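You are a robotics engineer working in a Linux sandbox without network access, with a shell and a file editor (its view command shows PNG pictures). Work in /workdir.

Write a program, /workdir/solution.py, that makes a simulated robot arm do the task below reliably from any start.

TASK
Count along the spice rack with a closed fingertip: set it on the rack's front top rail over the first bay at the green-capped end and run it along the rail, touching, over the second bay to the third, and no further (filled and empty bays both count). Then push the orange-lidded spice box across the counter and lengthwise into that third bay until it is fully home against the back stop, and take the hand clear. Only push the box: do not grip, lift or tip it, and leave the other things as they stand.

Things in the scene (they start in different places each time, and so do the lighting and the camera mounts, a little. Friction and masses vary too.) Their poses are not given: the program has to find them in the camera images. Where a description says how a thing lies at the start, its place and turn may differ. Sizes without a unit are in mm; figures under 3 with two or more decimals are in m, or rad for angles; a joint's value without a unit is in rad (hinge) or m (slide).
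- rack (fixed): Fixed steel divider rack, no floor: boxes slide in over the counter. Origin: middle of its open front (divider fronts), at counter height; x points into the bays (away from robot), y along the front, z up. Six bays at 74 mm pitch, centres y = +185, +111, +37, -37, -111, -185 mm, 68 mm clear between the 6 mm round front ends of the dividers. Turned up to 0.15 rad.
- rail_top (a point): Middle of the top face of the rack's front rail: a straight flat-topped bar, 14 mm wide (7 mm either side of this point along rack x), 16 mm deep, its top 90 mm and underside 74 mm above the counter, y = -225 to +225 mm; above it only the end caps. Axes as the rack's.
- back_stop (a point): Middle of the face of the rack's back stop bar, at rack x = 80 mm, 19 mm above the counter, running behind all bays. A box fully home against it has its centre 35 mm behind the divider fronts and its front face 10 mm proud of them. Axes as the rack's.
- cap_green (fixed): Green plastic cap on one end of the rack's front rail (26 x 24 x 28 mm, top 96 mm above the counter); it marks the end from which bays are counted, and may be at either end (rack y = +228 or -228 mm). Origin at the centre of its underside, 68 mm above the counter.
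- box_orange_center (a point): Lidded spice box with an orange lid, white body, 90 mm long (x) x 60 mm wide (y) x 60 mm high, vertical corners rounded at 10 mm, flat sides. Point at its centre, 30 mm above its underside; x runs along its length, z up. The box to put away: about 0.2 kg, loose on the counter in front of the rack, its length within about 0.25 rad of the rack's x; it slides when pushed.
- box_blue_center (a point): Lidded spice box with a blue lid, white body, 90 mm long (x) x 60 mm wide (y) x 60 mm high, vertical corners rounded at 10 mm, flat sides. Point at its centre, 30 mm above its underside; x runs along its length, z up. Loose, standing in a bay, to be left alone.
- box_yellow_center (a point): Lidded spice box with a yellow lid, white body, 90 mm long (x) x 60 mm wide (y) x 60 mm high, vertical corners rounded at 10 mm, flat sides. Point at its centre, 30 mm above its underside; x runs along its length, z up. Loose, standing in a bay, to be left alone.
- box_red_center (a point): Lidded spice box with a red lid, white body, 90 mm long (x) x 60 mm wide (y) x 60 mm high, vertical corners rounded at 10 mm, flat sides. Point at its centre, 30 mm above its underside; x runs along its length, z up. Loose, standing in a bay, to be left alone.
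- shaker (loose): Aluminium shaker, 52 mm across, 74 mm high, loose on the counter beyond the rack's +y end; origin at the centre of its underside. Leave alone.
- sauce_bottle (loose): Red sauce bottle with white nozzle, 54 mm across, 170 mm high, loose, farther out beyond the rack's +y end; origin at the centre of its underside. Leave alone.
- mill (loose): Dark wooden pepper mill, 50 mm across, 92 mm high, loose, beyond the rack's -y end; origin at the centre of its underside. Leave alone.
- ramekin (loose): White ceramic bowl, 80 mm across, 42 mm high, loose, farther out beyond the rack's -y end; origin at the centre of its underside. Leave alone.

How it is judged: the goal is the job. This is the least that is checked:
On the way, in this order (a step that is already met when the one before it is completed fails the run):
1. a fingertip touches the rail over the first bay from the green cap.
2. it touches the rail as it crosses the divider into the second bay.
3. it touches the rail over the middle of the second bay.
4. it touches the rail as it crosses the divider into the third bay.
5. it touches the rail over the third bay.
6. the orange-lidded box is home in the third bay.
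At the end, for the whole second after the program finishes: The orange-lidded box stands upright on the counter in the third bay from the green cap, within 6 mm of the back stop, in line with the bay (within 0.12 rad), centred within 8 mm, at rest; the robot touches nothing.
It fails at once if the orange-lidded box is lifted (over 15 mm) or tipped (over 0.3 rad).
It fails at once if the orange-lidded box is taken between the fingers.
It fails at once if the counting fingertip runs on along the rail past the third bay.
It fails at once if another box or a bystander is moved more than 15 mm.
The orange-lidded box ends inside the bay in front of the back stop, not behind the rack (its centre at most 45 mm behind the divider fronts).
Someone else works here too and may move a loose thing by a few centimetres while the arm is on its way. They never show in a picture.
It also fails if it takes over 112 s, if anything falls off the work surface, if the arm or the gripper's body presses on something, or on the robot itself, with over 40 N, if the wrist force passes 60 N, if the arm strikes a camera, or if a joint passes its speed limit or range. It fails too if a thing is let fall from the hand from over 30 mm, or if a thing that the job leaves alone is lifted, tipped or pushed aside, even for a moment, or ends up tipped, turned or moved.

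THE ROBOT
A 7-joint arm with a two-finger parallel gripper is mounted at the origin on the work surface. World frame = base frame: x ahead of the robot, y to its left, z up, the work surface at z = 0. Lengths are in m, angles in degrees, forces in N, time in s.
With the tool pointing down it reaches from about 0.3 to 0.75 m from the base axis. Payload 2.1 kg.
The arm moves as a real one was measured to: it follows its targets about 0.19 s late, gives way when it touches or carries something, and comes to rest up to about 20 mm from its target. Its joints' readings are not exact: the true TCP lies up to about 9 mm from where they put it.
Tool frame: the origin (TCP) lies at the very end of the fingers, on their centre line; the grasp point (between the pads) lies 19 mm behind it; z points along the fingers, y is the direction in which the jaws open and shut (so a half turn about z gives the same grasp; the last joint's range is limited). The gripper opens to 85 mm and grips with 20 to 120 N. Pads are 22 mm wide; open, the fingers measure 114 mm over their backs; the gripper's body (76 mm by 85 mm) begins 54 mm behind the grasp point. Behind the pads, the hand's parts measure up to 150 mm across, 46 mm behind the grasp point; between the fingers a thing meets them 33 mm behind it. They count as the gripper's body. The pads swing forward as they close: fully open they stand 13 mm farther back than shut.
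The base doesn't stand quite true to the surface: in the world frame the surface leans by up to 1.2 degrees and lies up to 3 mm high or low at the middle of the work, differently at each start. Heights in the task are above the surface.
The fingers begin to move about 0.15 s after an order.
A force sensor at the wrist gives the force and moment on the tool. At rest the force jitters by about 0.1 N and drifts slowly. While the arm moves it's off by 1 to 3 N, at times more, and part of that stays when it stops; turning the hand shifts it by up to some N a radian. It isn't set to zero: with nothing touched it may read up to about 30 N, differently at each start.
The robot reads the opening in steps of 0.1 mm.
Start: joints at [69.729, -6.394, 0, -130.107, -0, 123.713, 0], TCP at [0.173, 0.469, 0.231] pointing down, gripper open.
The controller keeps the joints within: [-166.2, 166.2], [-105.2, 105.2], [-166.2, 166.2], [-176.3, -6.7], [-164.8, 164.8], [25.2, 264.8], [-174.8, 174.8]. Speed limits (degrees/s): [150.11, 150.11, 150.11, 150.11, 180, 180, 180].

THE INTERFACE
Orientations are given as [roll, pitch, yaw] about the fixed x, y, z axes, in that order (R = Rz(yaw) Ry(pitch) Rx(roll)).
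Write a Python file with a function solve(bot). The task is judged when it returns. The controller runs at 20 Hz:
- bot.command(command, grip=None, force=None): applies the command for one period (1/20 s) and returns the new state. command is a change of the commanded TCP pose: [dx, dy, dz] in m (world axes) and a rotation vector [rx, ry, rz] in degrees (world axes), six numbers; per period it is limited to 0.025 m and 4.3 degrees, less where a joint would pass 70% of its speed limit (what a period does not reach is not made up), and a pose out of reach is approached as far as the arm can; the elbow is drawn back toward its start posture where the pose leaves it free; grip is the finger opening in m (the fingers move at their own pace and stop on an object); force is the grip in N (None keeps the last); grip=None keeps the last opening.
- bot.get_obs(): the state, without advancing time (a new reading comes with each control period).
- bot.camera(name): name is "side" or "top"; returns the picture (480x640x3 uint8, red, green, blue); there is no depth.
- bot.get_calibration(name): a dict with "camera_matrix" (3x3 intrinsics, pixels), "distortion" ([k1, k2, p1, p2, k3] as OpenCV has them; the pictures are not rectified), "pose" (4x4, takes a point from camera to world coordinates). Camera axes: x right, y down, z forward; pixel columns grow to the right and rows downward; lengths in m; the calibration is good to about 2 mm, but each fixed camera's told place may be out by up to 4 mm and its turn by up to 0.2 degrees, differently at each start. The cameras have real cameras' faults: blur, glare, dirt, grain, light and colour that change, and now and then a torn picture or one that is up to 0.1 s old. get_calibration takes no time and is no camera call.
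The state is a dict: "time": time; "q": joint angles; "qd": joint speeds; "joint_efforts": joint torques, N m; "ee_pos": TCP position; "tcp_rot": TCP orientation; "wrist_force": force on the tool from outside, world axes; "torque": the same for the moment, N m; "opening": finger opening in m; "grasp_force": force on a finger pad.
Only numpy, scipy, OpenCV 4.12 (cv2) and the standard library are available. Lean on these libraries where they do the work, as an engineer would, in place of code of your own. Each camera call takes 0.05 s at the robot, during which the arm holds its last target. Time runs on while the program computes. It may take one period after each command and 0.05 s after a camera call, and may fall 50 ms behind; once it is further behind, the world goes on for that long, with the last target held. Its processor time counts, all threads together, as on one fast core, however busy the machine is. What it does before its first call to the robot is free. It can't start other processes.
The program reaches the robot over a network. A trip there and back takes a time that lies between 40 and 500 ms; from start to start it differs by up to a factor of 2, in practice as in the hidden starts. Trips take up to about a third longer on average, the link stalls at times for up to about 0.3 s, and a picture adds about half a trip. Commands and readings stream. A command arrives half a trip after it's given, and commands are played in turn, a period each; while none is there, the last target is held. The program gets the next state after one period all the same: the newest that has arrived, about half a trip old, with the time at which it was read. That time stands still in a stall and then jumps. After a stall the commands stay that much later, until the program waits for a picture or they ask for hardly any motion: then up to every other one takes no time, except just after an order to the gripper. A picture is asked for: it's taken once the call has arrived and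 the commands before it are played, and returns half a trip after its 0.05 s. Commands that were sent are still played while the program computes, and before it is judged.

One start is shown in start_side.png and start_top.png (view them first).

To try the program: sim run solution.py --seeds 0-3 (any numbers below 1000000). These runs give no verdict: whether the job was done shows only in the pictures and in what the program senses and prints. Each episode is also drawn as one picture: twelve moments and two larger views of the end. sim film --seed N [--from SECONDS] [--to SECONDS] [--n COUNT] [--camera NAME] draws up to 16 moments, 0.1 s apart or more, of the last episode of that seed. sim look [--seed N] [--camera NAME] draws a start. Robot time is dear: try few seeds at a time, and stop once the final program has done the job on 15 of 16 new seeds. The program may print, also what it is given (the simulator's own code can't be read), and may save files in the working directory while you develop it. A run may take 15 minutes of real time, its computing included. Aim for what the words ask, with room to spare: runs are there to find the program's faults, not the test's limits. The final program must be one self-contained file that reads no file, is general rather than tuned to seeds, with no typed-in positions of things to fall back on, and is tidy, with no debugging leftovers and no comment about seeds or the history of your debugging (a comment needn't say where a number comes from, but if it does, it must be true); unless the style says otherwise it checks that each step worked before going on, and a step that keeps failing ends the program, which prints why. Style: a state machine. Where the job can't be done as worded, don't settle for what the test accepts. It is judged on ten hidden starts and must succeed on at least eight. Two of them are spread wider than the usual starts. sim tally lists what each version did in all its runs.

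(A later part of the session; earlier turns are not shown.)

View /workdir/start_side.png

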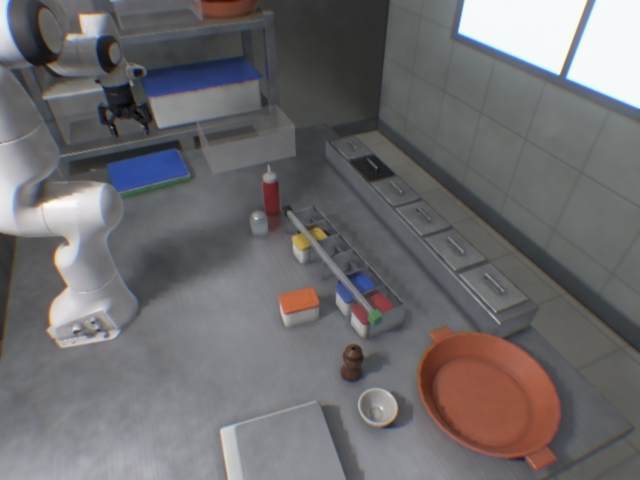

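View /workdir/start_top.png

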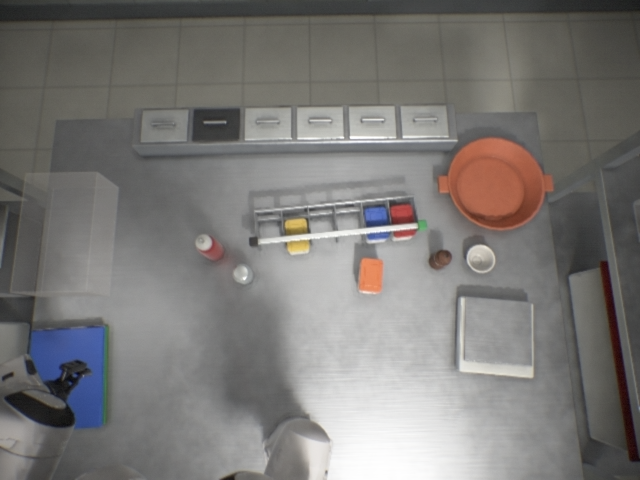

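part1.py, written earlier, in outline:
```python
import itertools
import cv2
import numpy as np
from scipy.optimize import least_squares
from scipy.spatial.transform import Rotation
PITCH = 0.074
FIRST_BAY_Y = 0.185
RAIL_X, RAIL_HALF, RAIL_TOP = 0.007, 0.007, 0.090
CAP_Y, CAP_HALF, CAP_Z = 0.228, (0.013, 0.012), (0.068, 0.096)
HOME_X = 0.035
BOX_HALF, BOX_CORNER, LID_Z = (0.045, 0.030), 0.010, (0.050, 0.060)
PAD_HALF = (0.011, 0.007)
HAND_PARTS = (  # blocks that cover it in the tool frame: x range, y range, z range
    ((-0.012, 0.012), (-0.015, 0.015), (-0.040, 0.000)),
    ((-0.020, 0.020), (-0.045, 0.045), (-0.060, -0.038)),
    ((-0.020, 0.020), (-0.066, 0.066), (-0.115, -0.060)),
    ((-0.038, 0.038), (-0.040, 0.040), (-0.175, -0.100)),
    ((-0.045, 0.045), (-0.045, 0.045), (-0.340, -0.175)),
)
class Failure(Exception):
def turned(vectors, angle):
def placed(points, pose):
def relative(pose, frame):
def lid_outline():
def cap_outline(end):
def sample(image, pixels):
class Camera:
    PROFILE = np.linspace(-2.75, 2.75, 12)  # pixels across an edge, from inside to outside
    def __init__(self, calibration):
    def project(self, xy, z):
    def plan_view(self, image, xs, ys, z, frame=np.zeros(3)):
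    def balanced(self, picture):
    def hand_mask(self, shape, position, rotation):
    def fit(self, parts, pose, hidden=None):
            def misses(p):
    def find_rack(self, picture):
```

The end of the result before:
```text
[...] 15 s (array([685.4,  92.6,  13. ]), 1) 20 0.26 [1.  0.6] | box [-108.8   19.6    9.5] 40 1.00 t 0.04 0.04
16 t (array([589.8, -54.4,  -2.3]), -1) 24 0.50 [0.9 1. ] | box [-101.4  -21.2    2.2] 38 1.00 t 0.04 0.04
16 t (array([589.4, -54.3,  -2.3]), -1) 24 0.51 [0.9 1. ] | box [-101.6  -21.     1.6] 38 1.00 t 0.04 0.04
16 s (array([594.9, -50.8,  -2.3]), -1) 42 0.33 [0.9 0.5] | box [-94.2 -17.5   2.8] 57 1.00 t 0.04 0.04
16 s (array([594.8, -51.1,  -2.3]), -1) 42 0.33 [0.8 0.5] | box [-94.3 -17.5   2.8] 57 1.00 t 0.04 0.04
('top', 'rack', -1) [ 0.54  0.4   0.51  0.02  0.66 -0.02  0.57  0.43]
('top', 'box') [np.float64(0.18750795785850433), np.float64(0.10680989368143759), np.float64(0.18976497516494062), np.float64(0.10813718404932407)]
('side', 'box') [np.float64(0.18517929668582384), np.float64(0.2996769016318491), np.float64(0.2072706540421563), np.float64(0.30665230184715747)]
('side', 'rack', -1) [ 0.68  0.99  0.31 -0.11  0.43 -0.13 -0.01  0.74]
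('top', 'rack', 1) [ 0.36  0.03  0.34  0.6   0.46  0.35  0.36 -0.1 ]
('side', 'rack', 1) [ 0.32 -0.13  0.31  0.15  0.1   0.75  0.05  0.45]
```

```bash
cd /workdir; cat > part2.py <<'E'


# ---------------------------------------------------------------------------------- moving

PERIOD = 0.05
TURN_RATE = 1.0  # rad/s, on average over a move
FORCE_LIMIT = 35.0


class Arm:
    """Moves the closed hand, in the frame of the arm's own readings.

    Joint friction leaves the arm some mm from its target.  Moves are therefore sent as changes
    from where the hand is expected to be, and sync() resets that to where it has really stopped.
    """

    def __init__(self, bot):
        self.bot = bot
        self.state = bot.get_obs()
        self.trip = 0.3
        self.sync()
        self.tare()

    @property
    def time(self):
        return self.state["time"]

    @property
    def measured(self):
        return (np.array(self.state["ee_pos"]),
                Rotation.from_euler("xyz", self.state["tcp_rot"], degrees=True))

    @property
    def force(self):
        return np.array(self.state["wrist_force"]) - self.zero

    def sync(self):
        self.position, self.rotation = self.measured

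    def tare(self):
        self.zero = np.array(self.state["wrist_force"])

    def step(self, position=None, rotation=None):
        """One control period."""
        position = self.position if position is None else position
        rotation = self.rotation if rotation is None else rotation
        turn = (rotation * self.rotation.inv()).as_rotvec(degrees=True)
        self.state = self.bot.command(np.r_[position - self.position, turn], grip=0.0, force=60.0)
        self.position, self.rotation = position, rotation

    def move(self, position, rotation=None, speed=0.15, stop=None):
        """A smooth straight move; True if stop() cut it short."""
        start, start_rotation = self.position, self.rotation
        turn = np.zeros(3) if rotation is None else (rotation * start_rotation.inv()).as_rotvec()
        duration = max(np.linalg.norm(position - start) / speed, np.linalg.norm(turn) / TURN_RATE, 0.25)
        for t in np.linspace(0, 1, int(np.ceil(duration / PERIOD)) + 1)[1:]:
            s = t * t * (3 - 2 * t)
            self.step(start + s * (position - start), Rotation.from_rotvec(s * turn) * start_rotation)
            if stop and stop():
                return True
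        return False

    def rest(self):
        """Wait until the commands have been played and the readings show the hand still."""
        began, track = self.time, []
        while self.time < began + 2.5:
            self.step()
            track.append((self.time, self.measured[0]))
            earlier = [p for t, p in track if t < self.time - 0.09]
            if (self.time > began + self.trip + 0.25 and earlier
                    and np.linalg.norm(earlier[-1] - track[-1][1]) < 0.0005):
                return

    def press(self, direction, travel, speed, felt):
        """Creep on until felt(force) holds, and still holds at rest; False if it never does."""
        count = 0
        for _ in range(int(travel / (speed * PERIOD))):
            self.step(self.position + direction * speed * PERIOD)
            count = count + 1 if felt(self.force) else 0
            if count >= 2:
                self.rest()
                if felt(self.force):
                    return True
                count = 0
        self.rest()
        return felt(self.force)

    def picture(self, name):
        before = self.bot.get_obs()["time"]
        image = self.bot.camera(name)
        self.state = self.bot.get_obs()
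        return image, self.time - before


# ---------------------------------------------------------------------------------- the job

TIME_LIMIT = 106.0
ATTEMPTS = 3
TRAVEL_Z, HOVER_Z, PUSH_Z = 0.230, 0.100, 0.024
TOUCH_SPEED, TOUCH_FORCE = 0.014, 3.0
RAIL_FORCE, RAIL_SPEED = 7.0, 0.035
SIDE_TILT, END_TILT = np.radians(28), np.radians(30)  # lean of the hand away from the box
STAND_OFF, RUN_UP = 0.026, 0.008  # gap to the box on coming down, and at the last look before contact
PUSH_SPEED = 0.035
FRICTION_RADIUS = 0.035  # how far out, on the whole, the counter's friction acts on the box
STEERING = 0.045  # sideways move of the fingertip per rad of unwanted turn
LANE_X = -0.110  # where the box is best kept on its way across, clear of the other boxes
GATE_X = -0.052  # box centre just before its nose reaches the dividers


def wrist_distance(radius, tilt):
    """Shoulder to wrist, for a fingertip at pushing height and a hand leaning towards the base."""
    return np.hypot(radius - 0.280 * np.sin(tilt) - 0.088 * np.cos(tilt),
                    PUSH_Z + 0.280 * np.cos(tilt) - 0.088 * np.sin(tilt) - 0.333)


def dead_zone(value, width):
    return value - np.clip(value, -width, width)


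class Job:
    """The state machine.  Each state does its step, checks it, and returns the next state."""

    def __init__(self, bot):
        self.arm = Arm(bot)
        self.cameras = {name: Camera(bot.get_calibration(name)) for name in ("top", "side")}
        self.rack = None  # pose in the top camera's world
        self.origin = None  # the rack's origin in the arm's readings
        self.end = self.bay_y = None
        self.box = None  # x, y from the third bay's centre line, yaw
        self.side_shift = None  # what makes the side camera's box agree with the top camera's
        self.heading = None  # the way the hand pushes, while it is down beside the box

    def run(self):
        state, failures = self.survey, {}
        while state:
            name = state.__name__
            print(f"{self.arm.time:5.1f} s  {name}")
            try:
                state = state()
            except Failure as failure:
                failures[name] = failures.get(name, 0) + 1
                print(f"         {name} failed: {failure}")
                self.withdraw()
                if failures[name] >= ATTEMPTS:
                    print(f"Giving up: {name} keeps failing ({failure}).")
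                    return
                if state not in (self.survey, self.feel_rack, self.count):
                    state = self.plan
            if state and self.arm.time > TIME_LIMIT:
                self.withdraw()
                print(f"Giving up: out of time before {state.__name__}.")
                return
        print("Done: the orange box is home in the third bay.")

    # ---- the hand in the rack's frame

    def in_world(self, vector):
        return np.r_[turned(vector[:2], self.rack[2]), vector[2]]

    def in_rack(self, vector):
        return np.r_[turned(vector[:2], -self.rack[2]), vector[2]]

    @property
    def tip(self):
        """Where the readings put the fingertip."""
        return self.in_rack(self.arm.measured[0] - self.origin)

    @property
    def aim(self):
        """Where the fingertip has been sent."""
        return self.in_rack(self.arm.position - self.origin)

    def go(self, point, heading=None, tilt=0.0, **options):
        """Move the fingertip; with a heading, the pads' edge faces that way and the hand leans back."""
        rotation = None
        if heading is not None:
            rotation = Rotation.from_euler("ZYX", (self.rack[2] + heading, -tilt, np.pi))
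        return self.arm.move(self.origin + self.in_world(np.array(point)), rotation, **options)

    def settle(self):
        self.arm.rest()
        self.arm.sync()
        self.arm.tare()

    def touch(self, direction, travel, what, speed=TOUCH_SPEED):
        direction = self.in_world(np.array(direction, float))
        if not self.arm.press(direction, travel, speed, lambda f: -f @ direction > TOUCH_FORCE):
            raise Failure(f"did not feel {what}")

    def register(self, axis, value):
        """The fingertip is known to be at this value along this axis of the rack."""
        self.origin += self.in_world(np.eye(3)[axis] * (self.tip[axis] - value))

    def withdraw(self):
        """Back away from the box, if beside it, and rise."""
        if self.origin is None:
            return
        if self.heading is not None:
            self.go(self.aim - np.r_[turned((0.030, 0), self.heading), 0], speed=0.08)
            self.heading = None
        self.go(np.r_[self.aim[:2], max(self.aim[2], RAIL_TOP + 0.035)])
        self.settle()

    # ---- looking

    def see_box(self, name):
        """The box as one camera has it, or None."""
        picture, _ = self.arm.picture(name)
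        position, rotation = self.arm.measured
        hand = (position - self.origin + np.r_[self.rack[:2], 0], rotation)
        pose = self.cameras[name].find_box(picture, self.rack, hand)
        return None if pose is None else relative(pose, self.rack) - (0, self.bay_y, 0)

    def look(self, first="top", expected=None):
        """Update the box's pose once the hand has stopped.  A surprise must be seen twice."""
        for _ in range(5):
            self.arm.step()
        expected = self.box if expected is None else expected
        second = "side" if first == "top" else "top"
        sightings = [expected]
        for name in (first, first, second, second):
            if name == "side" and self.side_shift is None:
                name = "top"
            box = self.see_box(name)
            if box is None:
                continue
            if name == "side":
                box = box + self.side_shift
            DBG("look", name, box, expected, self.tip - (0, self.bay_y, 0), self.cameras[name].dbg)
            if any(np.linalg.norm(box[:2] - s[:2]) < 0.007 and abs(box[2] - s[2]) < 0.08 for s in sightings):
                self.box = box
                self.arm.sync()
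                return
            sightings.append(box)
        raise Failure("cannot see the orange box")

    def tie_side_camera(self):
        """Make the side camera agree with the top camera's last sight of the box."""
        box = self.see_box("side")
        if box is None:
            return
        shift = self.box - box
        known, leeway = (np.zeros(3), 0.025) if self.side_shift is None else (self.side_shift, 0.007)
        DBG("tie", shift, known, self.cameras["side"].dbg)
        if np.linalg.norm((shift - known)[:2]) < leeway and abs(shift[2]) < 0.08:
            self.side_shift = shift

    # ---- states: counting

    def survey(self):
        """Find the rack and the box while the arm is out of the way."""
        self.arm.step()
        top, sightings, waits = self.cameras["top"], [], []
        for _ in range(5):
            picture, wait = self.arm.picture("top")
            waits.append(wait)
            rack = top.find_rack(picture)
            if rack is None:
                continue
            alike = [pose for pose, end in sightings
                     if end == rack[1] and np.all(np.abs(pose - rack[0]) < (0.003, 0.003, 0.012))]
            sightings.append(rack)
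            box = top.find_box(picture, rack[0]) if alike else None
            if box is not None:
                break
        else:
            raise Failure("cannot see the rack's two caps and the orange box")
        self.arm.trip = np.clip((min(waits) - PERIOD) / 1.5, 0.1, 0.5)
        self.rack, self.end = np.mean(alike + [rack[0]], axis=0), rack[1]
        self.origin = np.r_[self.rack[:2], 0.0]
        self.bay_y = self.end * (FIRST_BAY_Y - 2 * PITCH)
        self.box = relative(box, self.rack) - (0, self.bay_y, 0)
        DBG("survey", self.rack, self.end, self.box, self.arm.trip)
        self.tie_side_camera()
        above = np.array((RAIL_X, self.end * FIRST_BAY_Y, TRAVEL_Z))
        self.go(above, heading=0.0, speed=0.25)
        return self.feel_rack

    def feel_rack(self):
        """Touch the rail's top and front over the first bay, to learn the arm's height and x."""
        y = self.end * FIRST_BAY_Y
        self.go((RAIL_X, y, RAIL_TOP + 0.030), heading=0.0)
        self.settle()
        self.go((RAIL_X, y, RAIL_TOP + 0.018), heading=0.0)
        self.touch((0, 0, -1), 0.040, "the top of the rail")
        if self.tip[2] < RAIL_TOP - 0.018:
            raise Failure("came down beside the rail")
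        self.register(2, RAIL_TOP)
        front = RAIL_X - RAIL_HALF - PAD_HALF[0]
        self.go((RAIL_X, y, RAIL_TOP + 0.012))
        self.go((front - 0.022, y, RAIL_TOP + 0.012), speed=0.08)
        self.go((front - 0.022, y, RAIL_TOP - 0.012), speed=0.08)
        self.settle()
        self.go((front - 0.016, y, RAIL_TOP - 0.011), heading=0.0)
        self.touch((1, 0, 0), 0.042, "the front of the rail")
        self.register(0, front)
        self.go((front - 0.012, y, self.aim[2]), speed=0.08)
        self.go((front - 0.012, y, RAIL_TOP + 0.018), speed=0.08)
        DBG("origin", self.origin - np.r_[self.rack[:2], 0])
        return self.count

    def count(self):
        """Set the fingertip on the rail by the green cap and run it to the third bay."""
        self.go((RAIL_X, self.end * (FIRST_BAY_Y + 0.005), RAIL_TOP + 0.012), heading=0.0, speed=0.08)
        self.settle()
        self.go((RAIL_X, self.end * (FIRST_BAY_Y + 0.005), RAIL_TOP + 0.006), heading=0.0)
        self.touch((0, 0, -1), 0.025, "the top of the rail", speed=0.010)
        if abs(self.tip[2] - RAIL_TOP) > 0.004:
            raise Failure("the fingertip is not on the rail")

        # The cap marks where the count starts, and gives the arm its y.
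        outward = self.in_world(np.array((0.0, self.end, 0.0)))
        if not self.arm.press(outward, 0.060, TOUCH_SPEED, lambda f: -f @ outward > 4 + 1.1 * max(f[2], 0)):
            raise Failure("did not feel the green cap")
        self.register(1, self.end * (CAP_Y - CAP_HALF[1] - PAD_HALF[1]))
        DBG("origin", self.origin - np.r_[self.rack[:2], 0])

        lightest = self.run_along_rail(self.bay_y)
        reached = self.tip
        DBG("count", reached, lightest)
        if lightest < 1.0 or abs(reached[1] - self.bay_y) > 0.020 or abs(reached[0] - RAIL_X) > RAIL_HALF:
            raise Failure("the fingertip did not stay on the rail to the third bay")
        self.register(2, RAIL_TOP)
        self.go((RAIL_X, self.bay_y, RAIL_TOP + 0.035), speed=0.10)
        self.go(self.beside_box(self.side_heading(), 0.0, STAND_OFF, RAIL_TOP + 0.035))
        return self.plan

    def run_along_rail(self, y):
        """Slide to y, keeping to the rail's middle and pressing lightly; returns the least force."""
        lightest, drag = np.inf, 0.0
        for _ in range(2):
            start = self.aim[1]
            goal = y + drag
            for along in np.linspace(start, goal, int(abs(goal - start) / (RAIL_SPEED * PERIOD)) + 2)[1:]:
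                x, _, z = self.aim
                x += 0.6 * PERIOD * (RAIL_X - self.tip[0])
                z += 0.0005 * PERIOD * np.clip(self.arm.force[2] - RAIL_FORCE, -8, 8)
                self.arm.step(self.origin + self.in_world(np.array((x, along, z))))
                lightest = min(lightest, self.arm.force[2])
            self.arm.rest()
            if abs(self.tip[1] - y) < 0.012:
                break
            drag = np.clip(y - self.tip[1], -0.020, 0.020)
        return lightest

    # ---- pushing geometry: u is along the push, v across it to the left

    def side_heading(self):
        return -np.copysign(np.pi / 2, self.box[1])

    def tilt(self, heading, point):
        """Pushing towards the rack, the hand leans back as far as the folded elbow allows."""
        if heading != 0:
            return SIDE_TILT
        radius = np.linalg.norm((self.origin + self.in_world(np.array(point)))[:2])
        tilts = np.linspace(np.radians(2), END_TILT, 57)
        return tilts[max(np.sum(wrist_distance(radius, tilts) > 0.220) - 1, 0)]

    def beside_box(self, heading, offset, gap, z=PUSH_Z):
        """The fingertip's place for a push at an offset from the middle of the box's face."""
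        depth, yaw = BOX_HALF[heading != 0], self.box[2]
        u, v = turned((-depth, offset), yaw)
        u -= gap + PAD_HALF[0] * (np.cos(SIDE_TILT) if heading else 1.0) + PAD_HALF[1] * abs(yaw)
        return np.r_[self.box[:2] + (0, self.bay_y) + turned((u, v), heading), z]

    def contact(self):
        """The fingertip's offset along the face it pushes, and its gap from that face."""
        u, v = turned((self.tip - self.beside_box(self.heading, 0.0, 0.0))[:2], -self.heading)
        return v, -u - v * np.tan(self.box[2])

    def come_down(self, heading, offset):
        """Bring the fingertip close to the face to be pushed; False if the box has been moved."""
        camera = "top" if heading else "side"
        planned = self.box
        start = self.beside_box(heading, offset, STAND_OFF)
        tilt = self.tilt(heading, start)
        if heading == self.heading:
            back = max(STAND_OFF - self.contact()[1], 0.0)
            self.go(self.aim - np.r_[turned((back, 0), heading), 0], speed=0.08)
            self.go(start, heading, tilt, speed=0.08)
        else:
            if self.heading is not None:
                self.go(self.aim - np.r_[turned((0.018, 0), self.heading), 0], speed=0.08)
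                self.go(np.r_[self.aim[:2], HOVER_Z])
            self.heading = None
            self.go(np.r_[start[:2], HOVER_Z - 0.010], heading, tilt)
            self.look(camera)
            if np.linalg.norm((self.box - planned)[:2]) > 0.007:
                return False
            self.box = planned
            self.arm.tare()
            if self.go(start, heading, tilt, speed=0.07, stop=lambda: self.arm.force[2] > 6):
                raise Failure("met something on the way down")
        self.heading = heading
        near = self.beside_box(heading, offset, RUN_UP)
        self.go(near, heading, self.tilt(heading, near), speed=PUSH_SPEED)
        if camera == "side":
            for _ in range(3):
                self.arm.step()
            self.tie_side_camera()
        self.look(camera)
        return np.linalg.norm((self.box - planned)[:2]) < 0.007

    def stroke(self, along, across, offset=None, turn=0.0):
        """Push the box's face on by (along, across) and look.  With an offset, the fingertip
        first closes in on that place of the face.  turn is the turn this is meant to give."""
        heading = self.heading
        point = self.aim
        if offset is not None:
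            point = self.beside_box(heading, offset, 0.0)
            self.go(point, heading, self.tilt(heading, point), speed=0.025)
        shift = turned((along, across), heading)
        point = np.r_[point[:2] + shift, PUSH_Z]
        self.go(point, heading, self.tilt(heading, point), speed=PUSH_SPEED)
        travel = turned((along - abs(turn) * 0.025, 0), heading)
        self.look("top" if heading else "side", self.box + np.r_[travel, turn])
        DBG("contact", self.contact(), self.arm.force)

    # ---- states: pushing

    def plan(self):
        """Choose the next push from where the box stands."""
        x, y, yaw = self.box
        if x > -0.085:  # no room for the hand beside the box
            return self.drive
        if abs(yaw) > 0.06:
            return self.square
        return self.slide if abs(y) > 0.0035 else self.drive

    def square(self):
        """Turn the box into line with the bays by pushing near one end of a long side."""
        heading = self.heading if self.heading and abs(self.box[1]) < 0.004 else self.side_heading()
        sense = np.sign(self.box[2])
        offset = sense * 0.022
        if not self.come_down(heading, offset):
            return self.plan
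        for i in range(5):
            yaw = self.box[2]
            if sense * yaw < 0.035:
                return self.plan
            lever = 0.022 + PAD_HALF[1] - BOX_HALF[1] * abs(yaw) / 2
            turn = 0.85 * np.clip(yaw, -0.3, 0.3)
            self.stroke(abs(turn) * (FRICTION_RADIUS ** 2 / lever + lever), BOX_HALF[1] * turn,
                        offset if i == 0 else None, -turn)
            if abs(self.contact()[0] - offset) > 0.012:
                return self.plan
        raise Failure("the box does not turn")

    def slide(self):
        """Push the box sideways on to the third bay's centre line."""
        heading = self.side_heading()
        sense = np.sign(heading)
        lane = np.clip(0.385 - self.rack[0], LANE_X, -0.098)  # not too near the robot's base
        slope = np.clip(sense * (self.box[0] - lane) / abs(self.box[1]), -0.15, 0.15)
        offset = -BOX_HALF[1] * slope
        if not self.come_down(heading, offset):
            return self.plan
        for i in range(14):
            left, yaw = -sense * self.box[1], self.box[2]
            if left < 0.0012:
                return self.plan
            if i and (abs(yaw) > 0.15 or abs(self.contact()[0]) > 0.016):
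                return self.plan
            margin = 0.003 if i == 0 else 0.004 if left > 0.015 else 0.0
            along = np.clip(left - margin, 0.0, 0.025 if i == 0 else 0.035)
            steer = np.clip(STEERING * dead_zone(yaw, 0.02), -0.4 * along, 0.4 * along)
            self.stroke(along, slope * along + steer, offset if i == 0 else None)
        raise Failure("the box does not get to the bay's centre line")

    def drive(self):
        """Push the box lengthwise up to the mouth of the bay."""
        if not self.come_down(0.0, 0.0):
            return self.plan
        for i in range(10):
            x, y, yaw = self.box
            if x > GATE_X - 0.006 and i:
                return self.seat
            if x < -0.088 and (abs(y) > 0.006 or abs(yaw) > 0.12):
                return self.plan
            if i and abs(self.contact()[0]) > 0.014:
                return self.plan
            along = np.clip(GATE_X - x, 0.0, 0.022)
            centre = -np.clip(y / max(GATE_X - x, 0.02), -0.08, 0.08) * along
            steer = np.clip(STEERING * dead_zone(yaw, 0.02), -0.3 * along, 0.3 * along)
            self.stroke(along, centre + steer, 0.0 if i == 0 else None)
        raise Failure("the box does not get to the bay")

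    def seat(self):
        """Push the box down the bay until the back stop is felt."""
        self.arm.tare()
        forward = self.in_world(np.array((1.0, 0.0, 0.0)))
        home = HOME_X - BOX_HALF[0] - PAD_HALF[0] * np.cos(END_TILT)
        y = self.tip[1]
        for x in np.linspace(self.aim[0], home - 0.008, 3)[1:]:
            point = np.array((x, y, PUSH_Z - 0.003))
            if self.go(point, 0.0, self.tilt(0.0, point), speed=0.028, stop=lambda: -self.arm.force @ forward > 5):
                break
            self.look("side", self.box + (x - self.tip[0], 0, 0)) if False else self.arm.rest()
            DBG("seat", self.tip - (0, self.bay_y, 0), self.arm.force)
            self.arm.sync()
            y = self.bay_y
        if not self.arm.press(forward, 0.035, 0.010, lambda f: -f @ forward > 4.5):
            raise Failure("did not feel the back stop")
        short = home - self.tip[0]
        DBG("seated", short, self.tip - (0, self.bay_y, 0), self.arm.force)
        self.box = np.array((HOME_X - short, 0.0, 0.0))
        return self.check

    def check(self):
        """Take the hand clear and see that the box is home."""
        self.go(self.aim - (0.035, 0, 0), speed=0.08)
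        self.heading = None
        self.go(np.r_[self.aim[0] - 0.040, self.aim[1], 0.150], 0.0, np.radians(20))
        self.look("top")
        x, y, yaw = self.box
        if x < HOME_X - 0.005 or abs(y) > 0.007 or abs(yaw) > 0.11:
            raise Failure(f"the box is {1000 * (HOME_X - x):.0f} mm short of home")
        return None


def solve(bot):
    Job(bot).run()
E
cat > devtail.py <<'E'


import pickle
def _f(v):
    if isinstance(v,(tuple,list,np.ndarray)): return '['+' '.join(_f(x) for x in v)+']'
    if isinstance(v,(float,np.floating)): return '%.1f'%(v*1e3) if abs(v)<0.7 else '%.2fN'%v
    return str(v)
_B=[None]
def DBG(*a): print('   %.1f'%_B[0].get_obs()['time'],' '.join(_f(x) for x in a))
class _Rec:
    def __init__(s,b): s.b=b; s.log=[]; s.pics=[]
    def command(s,c,**k):
        o=s.b.command(c,**k); s.log.append((np.array(c),o)); return o
    def get_obs(s): return s.b.get_obs()
    def get_calibration(s,n): return s.b.get_calibration(n)
    def camera(s,n):
        im=s.b.camera(n); s.pics.append((n,im,s.b.get_obs())); return im
def solve(bot):
    r=_Rec(bot); _B[0]=bot; j=Job(r)
    try: j.run()
    finally:
        cal={n:bot.get_calibration(n) for n in('side','top')}
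        key=int(abs(cal['top']['pose'][0,3])*1e7)%100000; print('key',key)
        pickle.dump(dict(log=r.log,pics=r.pics,cal=cal,rack=j.rack,origin=j.origin,bay_y=j.bay_y),open('/workdir/data/r_%d.pkl'%key,'wb'))
E
cat part1.py part2.py devtail.py > dev.py; sim run dev.py --seeds 2
```

```text
seed 2: stopped at 32.39 s: the program stopped with an error, or used up its computing time (32.39 s, 0.13 s of it while the program computed)
  peaks (forces smoothed over 0.04 s; joint_speed as a share of its limit): {'wrist_N': 14.58, 'joint_speed': 0.27}
  printed:
    Traceback (most recent call last):
      File "/workdir/dev.py", line 755, in solve
        try: j.run()
             ~~~~~^^
      File "/workdir/dev.py", line 352, in run
        state = state()
      File "/workdir/dev.py", line 538, in count
        self.go(self.beside_box(self.side_heading(), 0.0, STAND_OFF, RAIL_TOP + 0.035))
                ~~~~~~~~~~~~~~~^^^^^^^^^^^^^^^^^^^^^^^^^^^^^^^^^^^^^^^^^^^^^^^^^^^^^^^
      File "/workdir/dev.py", line 574, in beside_box
        depth, yaw = BOX_HALF[heading != 0], self.box[2]
                     ~~~~~~~~^^^^^^^^^^^^^^
    TypeError: tuple indices must be integers or slices, not numpy.bool
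      0.0 s  survey
       1.0 survey [592.3 -97.1 -126.2] -1 [-108.3 86.9 -201.2] 227.8
       1.3 tie [-6.8 -2.3 -46.2] [0.0 0.0 0.0] [23.94N 0.94N]
      4.7 s  feel_rack
       15.2 origin [-1.2 0.2 -1.8]
     15.2 s  count
       23.7 origin [-2.5 -10.1 -1.8]
       31.7 count [7.0 -37.7 91.6] 6.25N
    key 40602
seed 2 drawn, picture: /workdir/pics/film_15_2.png
1 run
```

```bash
cd /workdir; sed -i 's/BOX_HALF\[heading != 0\]/BOX_HALF[1 if heading else 0]/' part2.py; cat part1.py part2.py devtail.py > dev.py; sim run dev.py --seeds 2; cat > tr.py <<'E'
import pickle,sys,numpy as np
from part1 import *
np.set_printoptions(precision=1,suppress=True,linewidth=200)
d=pickle.load(open('data/r_%s.pkl'%sys.argv[1],'rb')); a,b,n=map(float,sys.argv[2:5])
cum=d['log'][0][1]['ee_pos'].copy(); f0=d['log'][0][1]['wrist_force']
def ir(v): return np.r_[turned(v[:2],-d['rack'][2]),v[2]]
for i,(c,o) in enumerate(d['log']):
    cum=cum+c[:3]
    if a<=o['time']<=b and i%n==0:
        e=Rotation.from_euler('xyz',o['tcp_rot'],degrees=True).as_euler('ZYX',degrees=True)-[np.degrees(d['rack'][2]),0,0]
        print('%.2f'%o['time'],ir(cum-d['origin'])*1e3,ir(o['ee_pos']-d['origin'])*1e3,e,ir(o['wrist_force']-f0),o['q'].round(0))
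E
python3 tr.py 40602 4 33 5
```

```text
seed 2: ran (73.45 s, 0.17 s of it while the program computed)
  peaks (forces smoothed over 0.04 s; joint_speed as a share of its limit): {'wrist_N': 14.42, 'joint_speed': 0.7}
  printed:
      0.0 s  survey
       0.9 survey [592.2 -96.9 -126.7] -1 [-108.5 86.6 -185.6] 222.2
       1.3 tie [-6.9 -2.5 -30.0] [0.0 0.0 0.0] [24.04N 0.94N]
      4.7 s  feel_rack
       15.1 origin [-1.0 0.1 -1.8]
     15.1 s  count
       23.6 origin [-2.3 -10.2 -1.8]
       31.5 count [7.0 -37.9 91.6] 6.22N
     33.4 s  plan
     33.4 s  square
       35.9 look top [-107.7 86.0 -182.3] [-108.5 86.6 -185.6] [-125.6 156.1 89.0] [34.34N 1.00N]
       38.2 look top [-107.9 86.9 -211.1] [-108.5 86.6 -185.6] [-122.7 138.1 28.6] [34.06N 0.85N]
       39.7 look top [-107.5 76.7 -51.6] [-107.9 78.3 -31.7] [-126.2 120.3 17.8] [37.53N 0.83N]
       39.7 contact [-20.3 2.5] [17.0 208.0 -223.4]
       40.6 look top [-107.2 74.9 -18.4] [-107.5 74.6 -7.7] [-127.1 117.2 24.2] [37.82N 0.78N]
       40.6 contact [-20.5 2.1] [-297.7 346.2 -310.0]
     40.6 s  plan
     40.6 s  slide
       42.5 look top [-107.7 74.4 -15.6] [-107.2 74.9 -18.4] [-108.5 122.1 29.3] [34.50N 0.80N]
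       44.4 look top [-106.5 46.6 -24.9] [-107.7 49.4 -15.6] [-107.1 89.8 25.5] [31.06N 0.78N]
       44.4 contact [-1.3 3.3] [-122.4 459.7 -492.3]
       46.1 look top [-104.2 13.1 -21.1] [-106.5 11.6 -24.9] [-106.1 56.2 19.7] [32.19N 0.80N]
       46.1 contact [-2.6 3.2] [-310.9 0.95N 600.9]
             slide failed: cannot see the orange box
     50.5 s  plan
     50.5 s  slide
       51.5 look top [-104.1 -1.8 12.5] [-104.2 13.1 -21.1] [-110.0 74.8 90.0] [31.84N 1.00N]
       52.0 look top [-104.7 -1.7 -2.9] [-104.2 13.1 -21.1] [-108.1 75.1 91.2] [32.71N 1.00N]
     52.0 s  plan
     52.0 s  drive
       54.3 look side [-106.5 -1.0 -37.6] [-104.7 -1.7 -2.9] [-174.6 20.5 88.8] [29.26N 0.93N]
       56.5 tie [-4.1 -3.0 -37.6] [-6.9 -2.5 -30.0] [30.67N 0.87N]
       57.1 look side [-104.2 -1.3 -16.7] [-104.7 -1.7 -2.9] [-166.2 8.8 71.5] [26.65N 0.89N]
       60.5 look side [-91.3 -0.4 -41.9] [-82.2 -1.3 -16.7] [-142.4 1.6 24.0] [33.04N 0.70N]
       60.9 look side [-90.7 -0.2 -40.2] [-82.2 -1.3 -16.7] [-142.1 1.8 24.1] [32.90N 0.74N]
       60.9 contact [0.2 -4.8] [-526.5 -31.9 491.1]
       62.2 look side [-69.1 1.3 21.1] [-68.7 -0.2 -40.2] [-120.5 0.8 24.2] [35.51N 0.76N]
       62.2 contact [0.5 -4.7] [-319.2 164.7 447.9]
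       63.4 look side [-51.6 2.6 78.7] [-52.0 1.3 21.1] [-103.3 -0.3 24.2] [38.94N 0.74N]
       63.4 contact [0.6 -4.8] [-390.6 -8.3 431.7]
     63.4 s  seat
       65.4 seat [-65.4 -0.3 22.3] [-383.1 240.7 255.1]
       67.3 seat [-27.6 0.2 21.1] [116.1 253.1 385.8]
       69.9 seated -2.8 [-16.7 0.1 20.3] [-8.89N 43.8 6.79N]
     69.9 s  check
       71.9 look top [34.7 2.2 43.0] [37.8 0.0 0.0] [-74.4 0.9 145.0] [31.77N 685.2]
    Done: the orange box is home in the third bay.
    key 40602
seed 2 drawn, picture: /workdir/pics/film_16_2.png
1 run
4.07 [ -44.8 -100.6  230. ] [-136.4    8.9  234. ] [  20.2   -0.5 -179.5] [ 1.2 -0.6 -0.7] [  21.  -15.  -31. -137.   -8.  124.  -17.]
4.32 [ -15.  -142.3  230.1] [-90.3 -52.3 233.6] [  13.1   -0.8 -179.5] [ 0.3 -0.3  0.3] [  16.   -5.  -32. -128.   -2.  124.  -21.]
4.57 [   3.2 -167.9  230.2] [ -48.1 -106.9  231.3] [  7.1  -1.4 179.7] [ 0.7 -0.  -0.3] [  10.    5.  -32. -118.    3.  123.  -24.]
4.73 [   8.  -174.6  228.8] [ -27.5 -136.5  230. ] [  3.9  -1.2 179.4] [ 0.9 -0.8  0.9] [   6.   10.  -32. -112.    6.  122.  -24.]
4.99 [   8.  -174.6  191.5] [  -4.6 -166.4  228.2] [  0.8  -0.8 179. ] [-0.2 -0.8 -0.8] [   1.   16.  -29. -105.    8.  120.  -24.]
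5.31 [   8.  -174.6  139.5] [   5.9 -176.4  225. ] [  0.2  -0.6 179. ] [ 0.  -0.1  0.2] [  -2.   18.  -26. -101.    8.  119.  -24.]
5.58 [   8.  -174.6  120.2] [   5.7 -174.6  200.2] [  0.3   0.3 179.5] [-0.7  0.4  1.3] [  -5.   20.  -23. -102.    8.  120.  -24.]
5.80 [   8.  -174.6  120.2] [   6.  -175.   149.7] [  0.1   0.7 179.3] [ 0.2 -0.2 -0.8] [  -7.   24.  -20. -104.    9.  126.  -24.]
6.07 [   8.  -174.6  120.2] [   5.3 -175.1  114.3] [  0.1   1.2 179.4] [-0.3 -0.2 -0.8] [ -10.   27.  -18. -105.    9.  129.  -24.]
6.33 [   8.2 -174.6  119.6] [   6.4 -174.3  113.4] [  0.    0.9 180. ] [ 0.2 -0.4 -0.1] [ -11.   26.  -16. -105.    9.  129.  -24.]
6.56 [   9.8 -174.7  114.2] [   6.9 -173.4  113.3] [   0.2    0.7 -179.6] [-0.1 -0.4 -0.1] [ -12.   26.  -15. -105.    9.  130.  -24.]
6.79 [   9.8 -174.7  110.7] [   7.6 -173.4  113.2] [   0.5    0.5 -179.5] [ 0.1 -0.  -0. ] [ -14.   26.  -14. -105.    8.  130.  -24.]
7.08 [   9.8 -174.7  107.2] [  11.4 -174.1  112.4] [   0.5   -0.4 -179.3] [-0.1 -0.3 -0. ] [ -15.   26.  -12. -105.    8.  131.  -24.]
7.33 [   9.8 -174.7  103.7] [  10.8 -173.9  109.8] [   0.8   -0.5 -179.3] [-0.4 -0.2  0.1] [ -16.   26.  -11. -106.    7.  131.  -24.]
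7.57 [   9.8 -174.7  100.2] [  10.2 -173.4  107.5] [   0.8   -0.5 -179.2] [-0.2 -0.2  0.2] [ -17.   26.  -10. -106.    7.  132.  -24.]
7.81 [   9.8 -174.7   96.7] [   9.4 -173.   105.1] [   0.8   -0.5 -179.2] [-0.3 -0.3 -0.1] [ -18.   26.   -9. -106.    6.  132.  -24.]
8.07 [   9.8 -174.7   93.2] [   9.2 -172.9  101.7] [   0.8   -0.5 -179.2] [-0.3 -0.   0.5] [ -19.   26.   -8. -106.    6.  133.  -24.]
8.27 [   9.8 -174.7   89.7] [   9.2 -173.    98.8] [   0.8   -0.5 -179.2] [-0.3 -0.1 -0.1] [ -19.   27.   -7. -106.    6.  133.  -23.]
8.54 [   9.8 -174.7   86.2] [   9.2 -173.    95. ] [   0.8   -0.5 -179.2] [ 0.1 -0.2 -0. ] [ -20.   27.   -6. -106.    5.  133.  -23.]
8.82 [   9.8 -174.7   82.7] [   9.2 -173.    91. ] [   0.8   -0.5 -179.2] [ 0.1 -0.5  0.1] [ -21.   27.   -6. -106.    5.  134.  -23.]
9.07 [   9.8 -174.7   79.2] [   9.3 -173.1   88.6] [   0.8   -0.5 -179.2] [-1.5  0.4  3.1] [ -21.   28.   -5. -106.    5.  134.  -23.]
9.32 [   9.8 -174.7   78.5] [   9.2 -173.1   88.4] [   0.8   -0.5 -179.2] [-2.4  0.6  7.7] [ -22.   28.   -5. -106.    4.  134.  -23.]
9.57 [   9.8 -174.7   78.5] [   9.2 -173.1   88.4] [   0.8   -0.5 -179.2] [-3.1  0.7  9.2] [ -22.   28.   -4. -106.    4.  134.  -22.]
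9.78 [   9.8 -174.7  104.2] [   9.2 -173.1   88.4] [   0.8   -0.5 -179.2] [-3.   0.8  9.3] [ -22.   28.   -4. -106.    4.  134.  -22.]
10.07 [  -2.3 -174.7  107.1] [   9.2 -173.1   88.4] [   0.8   -0.5 -179.2] [-2.8  0.5  7.9] [ -23.   27.   -4. -106.    4.  134.  -22.]
10.32 [ -26.8 -174.7  107.1] [  10.5 -173.6   92.1] [   0.8   -0.8 -179.4] [ 0.1 -0.3 -0.7] [ -23.   27.   -3. -106.    3.  134.  -22.]
10.57 [ -30.2 -174.7   95.1] [   8.5 -176.1  100.7] [   0.7   -1.2 -179.6] [ 0.6 -0.2 -0.1] [ -23.   26.   -3. -107.    3.  134.  -22.]
10.81 [ -30.2 -174.7   83.1] [ -15.  -177.3   99.9] [   0.    -0.3 -179.3] [-0.4 -0.3 -0.2] [ -24.   23.   -3. -111.    3.  135.  -22.]
11.07 [ -30.2 -174.7   83.1] [ -26.5 -175.2   95.3] [  -0.2   -0.5 -179.3] [ 0.1 -0.2  0.9] [ -25.   22.   -3. -114.    3.  136.  -22.]
11.26 [ -30.2 -174.7   83.1] [ -30.4 -172.6   84.6] [  -0.1   -0.4 -179.3] [-0.2  0.  -0.4] [ -25.   22.   -3. -116.    3.  138.  -22.]
11.57 [ -29.7 -175.    82.6] [ -30.8 -172.6   82.1] [  -0.    -0.4 -179.3] [-0.1 -0.4  0. ] [ -25.   23.   -2. -116.    3.  138.  -22.]
11.82 [ -24.7 -176.9   78.5] [ -30.9 -172.7   82.1] [   0.    -0.4 -179.3] [-0.  -0.4  0.1] [ -25.   23.   -2. -116.    3.  138.  -22.]
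12.04 [ -21.2 -176.9   78.5] [ -30.9 -172.9   82. ] [   0.1   -0.4 -179.3] [-0.  -0.4  0. ] [ -25.   23.   -2. -116.    2.  138.  -22.]
12.32 [ -17.7 -176.9   78.5] [ -31.1 -173.7   79.6] [   0.7   -0.2 -179.8] [-0.1 -0.3  0. ] [ -25.   23.   -2. -116.    2.  139.  -22.]
12.53 [ -14.2 -176.9   78.5] [ -29.2 -173.3   78.5] [   0.8   -0.2 -179.8] [-0.1 -0.4 -0.2] [ -25.   23.   -2. -115.    2.  139.  -22.]
12.80 [ -10.7 -176.9   78.5] [ -24.6 -173.5   78.8] [   0.8   -0.4 -180. ] [-0.1  0.   0. ] [ -25.   24.   -2. -115.    1.  139.  -22.]
13.07 [  -7.2 -176.9   78.5] [ -20.  -173.8   78.5] [  0.8  -0.6 180. ] [ 0.1 -0.3  0.1] [ -25.   24.   -2. -114.    1.  139.  -21.]
13.32 [  -3.7 -176.9   78.5] [ -15.8 -174.    78.3] [  0.8  -0.8 179.9] [-0.1 -0.1 -0. ] [ -25.   25.   -2. -113.    1.  139.  -21.]
13.53 [  -0.2 -176.9   78.5] [ -12.3 -174.2   78.1] [  0.8  -1.  179.8] [-0.3 -0.  -0. ] [ -25.   25.   -2. -112.    1.  139.  -21.]
13.80 [   3.3 -176.9   78.5] [ -11.1 -174.3   78.1] [  0.8  -1.  179.8] [-3.2  0.4  1.5] [ -25.   25.   -1. -112.    1.  138.  -21.]
14.07 [   4.  -176.9   78.5] [ -11.  -174.3   78.2] [  0.8  -0.7 179.8] [-4.7  0.4  2.1] [ -25.   25.   -1. -112.    1.  138.  -21.]
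14.32 [   4.  -176.9   78.5] [ -11.  -174.4   78.2] [  0.8  -0.3 179.9] [-6.2  0.8  2.8] [ -25.   26.   -1. -111.    1.  137.  -21.]
14.57 [ -17.2 -176.9   78.5] [ -11.  -174.4   78.3] [  0.8  -0.2 179.9] [-6.2  0.7  2.7] [ -25.   26.   -1. -111.    1.  137.  -21.]
14.82 [ -22.4 -176.9   87.6] [ -11.1 -174.4   78.2] [  0.8  -0.2 179.9] [-5.4  1.6  3.4] [ -25.   26.   -1. -111.    1.  137.  -21.]
15.07 [ -22.4 -176.9  107.5] [ -15.4 -176.5   74.4] [  0.5   0.  179.9] [-0.3 -0.2 -0.2] [ -26.   26.   -1. -112.    1.  138.  -21.]
15.32 [  -1.9 -180.3  103.4] [ -14.4 -178.9   82.1] [  0.3  -0.6 179.7] [-0.5  0.1  0.1] [ -26.   25.   -1. -112.    1.  138.  -21.]
15.55 [   7.6 -181.9  101.5] [ -10.6 -179.2  100.4] [  0.4  -1.6 179.5] [-0.3 -0.2  0.9] [ -26.   23.   -1. -112.    1.  137.  -21.]
15.82 [   7.6 -181.9  101.5] [  -2.5 -178.2  103.6] [  0.7  -1.8 179.5] [-0.2  0.2  0.5] [ -26.   24.   -1. -111.    1.  136.  -21.]
16.07 [   7.6 -181.9  101.5] [   6.1 -180.    99.8] [  0.8  -1.8 179.5] [-0.1 -0.1 -0. ] [ -26.   25.   -1. -109.    1.  136.  -21.]
16.24 [   7.6 -181.9  101.5] [   6.8 -180.2   98.5] [  0.8  -1.7 179.5] [ 0.1 -0.3 -0.1] [ -26.   26.   -1. -108.    1.  136.  -21.]
16.57 [   7.6 -181.3   97.6] [   7.2 -180.4   99. ] [  0.8  -1.7 179.5] [ 0.2 -0.2  0. ] [ -26.   26.   -1. -108.    1.  136.  -21.]
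16.79 [   7.6 -181.2   95.1] [   6.9 -180.2   99. ] [  0.8  -1.7 179.6] [-0.  -0.3 -0.1] [ -26.   26.   -1. -108.    1.  135.  -21.]
17.02 [   7.6 -181.2   92.6] [   4.7 -179.4   97.7] [   0.3   -0.4 -180. ] [ 0.2 -0.1 -0.1] [ -26.   26.   -1. -107.    1.  134.  -20.]
17.30 [   7.6 -181.2   90.1] [   6.2 -179.9   93.5] [   0.1   -0.  -179.9] [-0.1 -0.2 -0. ] [ -26.   27.   -1. -106.    1.  133.  -20.]
17.57 [   7.6 -181.2   87.6] [   5.6 -179.7   91. ] [   0.1    0.2 -179.8] [ 0.  -0.1 -0.1] [ -26.   27.   -1. -106.    1.  133.  -20.]
17.74 [   7.6 -181.2   85.1] [   5.1 -179.6   89.8] [   0.1    0.3 -179.8] [ 0.  -0.4 -0. ] [ -26.   27.   -1. -106.    1.  133.  -20.]
18.02 [   7.6 -181.2   82.6] [   5.  -179.5   88.5] [   0.1    0.4 -179.8] [-0.7 -0.   1. ] [ -26.   28.   -1. -106.    1.  133.  -20.]
18.32 [   7.6 -181.2   80.1] [   5.  -179.5   88.4] [   0.1    0.4 -179.8] [-0.9  0.1  2.9] [ -26.   28.   -1. -106.    1.  133.  -20.]
18.57 [   7.6 -181.2   79.1] [   4.9 -179.5   88.3] [   0.1    0.4 -179.8] [-1.4  0.3  4.4] [ -26.   28.   -1. -106.    1.  133.  -20.]
18.81 [   7.6 -181.2   79.1] [   4.9 -179.5   88.3] [   0.1    0.4 -179.8] [-1.7  0.3  5.6] [ -26.   28.   -1. -106.    1.  133.  -20.]
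18.97 [   7.6 -184.    79.1] [   4.9 -179.5   88.3] [   0.1    0.4 -179.8] [-1.6  0.5  5.7] [ -26.   28.   -1. -106.    1.  133.  -20.]
19.32 [   7.6 -187.5   79.1] [   4.9 -179.5   88.3] [   0.1    0.4 -179.8] [-1.9  0.5  5.8] [ -26.   28.   -1. -106.    1.  133.  -20.]
19.54 [   7.6 -191.    79.1] [   4.9 -179.5   88.3] [   0.1    0.4 -179.8] [-1.5  0.9  5.8] [ -26.   28.   -1. -106.    1.  133.  -20.]
19.82 [   7.6 -194.5   79.1] [   4.9 -179.7   88.3] [   0.     0.4 -179.8] [-2.1  2.7  6.3] [ -26.   28.   -1. -106.    1.  133.  -20.]
20.07 [   7.6 -198.    79.1] [   4.9 -179.8   88.3] [   0.     0.4 -179.8] [-2.4  4.4  6.7] [ -26.   28.   -1. -106.    1.  133.  -20.]
20.31 [   7.6 -201.5   79.1] [   4.9 -179.9   88.3] [  -0.     0.4 -179.7] [-2.6  5.6  6.8] [ -26.   28.   -1. -106.    1.  133.  -20.]
20.55 [   7.6 -205.    79.1] [   5.6 -181.8   88.3] [  -0.1    0.4 -179.7] [-1.6  4.8  5.9] [ -26.   28.   -1. -106.    1.  133.  -20.]
20.80 [   7.6 -208.5   79.1] [   6.8 -186.    88.2] [  -0.5    0.2 -179.8] [-1.7  5.3  6.4] [ -26.   28.   -1. -105.    1.  133.  -20.]
21.07 [   7.6 -212.    79.1] [   7.5 -189.4   88.1] [  -0.7    0.2 -179.8] [-3.2 10.3 12.4] [ -27.   28.   -1. -105.    1.  133.  -20.]
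21.29 [   7.6 -215.5   79.1] [   8.1 -193.5   88.1] [  -0.9    0.2 -179.8] [0.3 1.1 1.7] [ -27.   29.   -1. -104.    1.  133.  -20.]
21.55 [   7.6 -219.    79.1] [   8.5 -197.2   88.1] [  -1.1    0.2 -179.8] [-1.6  7.   7.5] [ -27.   29.   -1. -104.    0.  133.  -20.]
21.78 [   7.6 -222.5   79.1] [   8.8 -199.1   88. ] [  -1.3    0.2 -179.9] [-0.5  3.8  5.2] [ -28.   29.   -1. -104.    0.  133.  -20.]
22.05 [   7.6 -226.    79.1] [   9.1 -202.6   88. ] [  -1.3    0.2 -179.9] [-0.4  6.5  9.3] [ -28.   29.   -0. -103.    0.  133.  -20.]
22.30 [   7.6 -229.5   79.1] [   9.4 -206.7   88. ] [  -1.4    0.2 -179.9] [0.5 1.2 2.3] [ -28.   30.   -0. -103.    0.  132.  -20.]
22.51 [   7.6 -233.    79.1] [   9.4 -208.3   87.9] [  -1.3    0.2 -179.9] [-0.9  6.   6.1] [ -28.   30.   -0. -103.    0.  132.  -21.]
22.82 [   7.6 -236.5   79.1] [   9.4 -208.5   87.9] [  -1.1    0.3 -179.8] [-0.8  7.9  6.6] [ -28.   30.   -0. -103.    0.  132.  -21.]
23.07 [   7.6 -240.    79.1] [   9.4 -208.7   87.9] [  -1.     0.5 -179.8] [-1.1  9.5  6.5] [ -28.   30.   -0. -102.    0.  132.  -21.]
23.24 [   7.6 -240.7   79.1] [   9.3 -208.8   88. ] [  -0.9    0.5 -179.7] [-1.2 10.5  6.8] [ -29.   30.   -0. -102.    0.  132.  -21.]
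23.56 [   7.6 -240.7   79.1] [   9.3 -209.    88. ] [  -0.8    0.7 -179.4] [-1.3 12.   7.2] [ -29.   30.   -0. -102.    0.  131.  -21.]
23.79 [   7.3 -232.    79.1] [   9.3 -209.    88. ] [  -0.8    0.8 -179.3] [-1.6 12.4  7.4] [ -29.   30.   -0. -102.    1.  131.  -21.]
24.02 [   7.  -223.3   79.2] [   9.3 -208.9   88. ] [  -0.8    0.8 -179.3] [-2.3 11.   7.4] [ -29.   30.    0. -102.    1.  131.  -21.]
24.31 [   6.6 -214.5   79.2] [   9.4 -208.7   88. ] [  -0.8    0.8 -179.3] [-3.2  8.4  7.5] [ -29.   30.    0. -102.    1.  131.  -21.]
24.56 [   6.2 -205.8   79.3] [   9.5 -208.4   87.9] [  -0.7    0.8 -179.2] [-3.9  5.6  8.5] [ -29.   30.    0. -102.    1.  131.  -21.]
24.81 [   5.9 -197.1   79.6] [   9.5 -208.1   87.9] [  -0.7    0.8 -179.2] [-4.3  2.5  9.2] [ -29.   30.    0. -102.    1.  131.  -21.]
25.06 [   5.5 -188.4   79.8] [   9.5 -207.8   87.8] [  -0.4    0.9 -179.5] [-2.9 -1.4  8. ] [ -29.   30.    0. -102.    0.  131.  -21.]
25.32 [   5.1 -179.7   79.9] [   9.5 -207.6   87.8] [  -0.1    1.  -179.8] [-2.1 -4.8  6.7] [ -29.   30.    0. -102.   -0.  131.  -21.]
25.53 [   4.7 -171.    79.8] [   9.6 -207.2   87.8] [ -0.2   0.9 179.8] [-1.9 -6.9  7.1] [ -29.   30.    0. -102.   -1.  131.  -21.]
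25.82 [   4.2 -162.3   79.8] [  11.3 -198.3   87.9] [ -0.2   0.7 179.7] [-0.9 -6.1  6.5] [ -28.   30.    0. -103.   -1.  132.  -20.]
26.03 [   3.5 -153.6   79.8] [  12.3 -189.9   88. ] [ -0.1   0.6 179.6] [-0.4 -6.1  6.7] [ -27.   29.    0. -104.   -1.  132.  -19.]
26.32 [   2.7 -144.8   79.7] [  12.7 -180.5   88.1] [ -0.1   0.5 179.6] [-0.4 -6.4  6.3] [ -26.   29.    0. -104.   -1.  133.  -18.]
26.56 [   1.9 -136.1   79.6] [  12.6 -172.3   88.2] [ -0.1   0.5 179.6] [ 0.1 -6.6  6.5] [ -26.   28.    0. -105.   -1.  133.  -18.]
26.81 [   1.  -127.4   79.6] [  12.3 -164.4   88.3] [ -0.1   0.4 179.5] [-0.1 -6.5  7. ] [ -25.   28.    0. -106.   -1.  133.  -17.]
27.06 [   0.3 -118.7   79.5] [  11.9 -157.4   88.4] [ -0.2   0.4 179.5] [ 0.3 -6.2  6.8] [ -24.   27.    0. -107.   -1.  134.  -16.]
27.32 [  -0.4 -110.    79.5] [  11.3 -148.1   88.5] [ -0.2   0.4 179.5] [ 0.3 -6.3  6.7] [ -24.   27.    0. -107.   -1.  134.  -15.]
27.57 [  -1.1 -101.3   79.4] [  10.6 -139.5   88.6] [ -0.2   0.4 179.5] [ 0.6 -6.8  6.6] [ -23.   26.    0. -108.   -1.  134.  -15.]
27.80 [ -1.6 -92.6  79.4] [  10.1 -132.    88.7] [ -0.2   0.4 179.4] [ 0.7 -6.8  6.9] [ -22.   26.    0. -109.   -1.  134.  -14.]
28.07 [ -2.  -83.9  79.4] [   9.4 -122.9   88.8] [ -0.2   0.4 179.4] [ 0.5 -6.8  7.2] [ -21.   26.    0. -109.   -1.  135.  -13.]
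28.32 [ -2.3 -75.1  79.4] [   8.9 -114.1   89. ] [ -0.3   0.4 179.4] [ 0.2 -7.1  7.5] [ -21.   25.    0. -110.   -1.  135.  -12.]
28.55 [ -2.6 -66.4  79.5] [   8.4 -106.3   89.1] [ -0.3   0.4 179.4] [ 0.4 -6.7  7.5] [ -20.   25.    0. -111.   -1.  135.  -12.]
28.80 [ -2.8 -57.7  79.5] [  8.1 -97.7  89.2] [ -0.3   0.5 179.4] [ 0.5 -6.9  7.6] [ -19.   25.    0. -111.   -1.  135.  -11.]
29.07 [ -2.9 -49.   79.6] [  7.7 -88.3  89.3] [ -0.3   0.5 179.4] [ 0.5 -7.2  7.3] [ -19.   24.    0. -112.   -1.  135.  -10.]
29.29 [ -3.  -40.3  79.6] [  7.5 -80.8  89.4] [ -0.3   0.5 179.4] [-0.1 -7.2  7.4] [ -18.   24.    0. -112.   -1.  135.   -9.]
29.57 [ -3.  -38.6  79.6] [  7.3 -71.3  89.5] [ -0.3   0.5 179.4] [ 0.1 -7.   7.6] [ -17.   24.    0. -112.   -1.  136.   -8.]
29.82 [ -3.  -38.6  79.6] [  7.2 -62.7  89.7] [ -0.3   0.6 179.4] [-0.1 -7.2  7.4] [ -16.   24.    0. -113.   -1.  136.   -7.]
30.04 [ -3.  -38.6  79.6] [  7.1 -57.8  89.7] [ -0.3   0.6 179.4] [ 0.1 -7.   7.5] [ -16.   23.    0. -113.   -1.  136.   -7.]
30.32 [ -3.  -31.9  79.7] [  7.1 -57.8  89.7] [ -0.3   0.6 179.4] [ 0.4 -6.9  7.7] [ -16.   23.    0. -113.   -1.  136.   -7.]
30.57 [ -3.1 -23.6  79.8] [  7.1 -57.8  89.7] [ -0.3   0.6 179.4] [ 0.3 -6.9  7.7] [ -16.   23.    0. -113.   -1.  136.   -7.]
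30.63 [ -3.1 -18.6  79.8] [  7.1 -57.7  89.7] [ -0.3   0.6 179.4] [-0.1 -8.   7.6] [ -16.   23.    0. -113.   -1.  136.   -7.]
31.07 [ -3.1 -18.6  79.8] [  7.1 -45.6  89.9] [ -0.3   0.6 179.4] [ 0.2 -6.9  7.3] [ -15.   23.    0. -113.   -1.  136.   -6.]
31.31 [ -3.1 -18.6  79.8] [  7.1 -39.3  90. ] [ -0.3   0.6 179.4] [ 0.3 -7.3  7.9] [ -14.   23.    0. -113.   -1.  136.   -5.]
31.53 [ -2.8 -19.   80.9] [  7.  -37.9  90. ] [ -0.2   0.6 179.4] [ 0.2 -7.1  7.7] [ -14.   23.    0. -113.   -1.  136.   -5.]
31.78 [  3.  -29.9 107. ] [  7.  -37.9  90. ] [ -0.2   0.6 179.4] [ 0.1 -6.9  7.7] [ -14.   23.    0. -113.   -1.  136.   -5.]
32.08 [  7.6 -38.6 127.7] [  7.1 -37.9  90. ] [ -0.2   0.6 179.4] [ 0.4 -6.9  7. ] [ -14.   23.    0. -113.   -1.  136.   -5.]
32.32 [ -3.  -23.7 127.7] [  7.8 -34.8  91. ] [  0.    0.5 179.4] [-0.   0.3 -0.7] [ -14.   23.    0. -113.   -1.  136.   -5.]
32.54 [-28.6  12.  127.7] [  9.8 -35.6 107. ] [ -0.    0.5 179.3] [-0.6  0.1  0.2] [ -14.   22.    0. -112.   -1.  134.   -5.]
32.82 [-59.9  55.5 127.7] [ 11.6 -36.7 123.7] [ -0.1   0.2 179.2] [ 0.3 -0.8  0.5] [ -14.   20.    0. -112.   -1.  132.   -5.]
```

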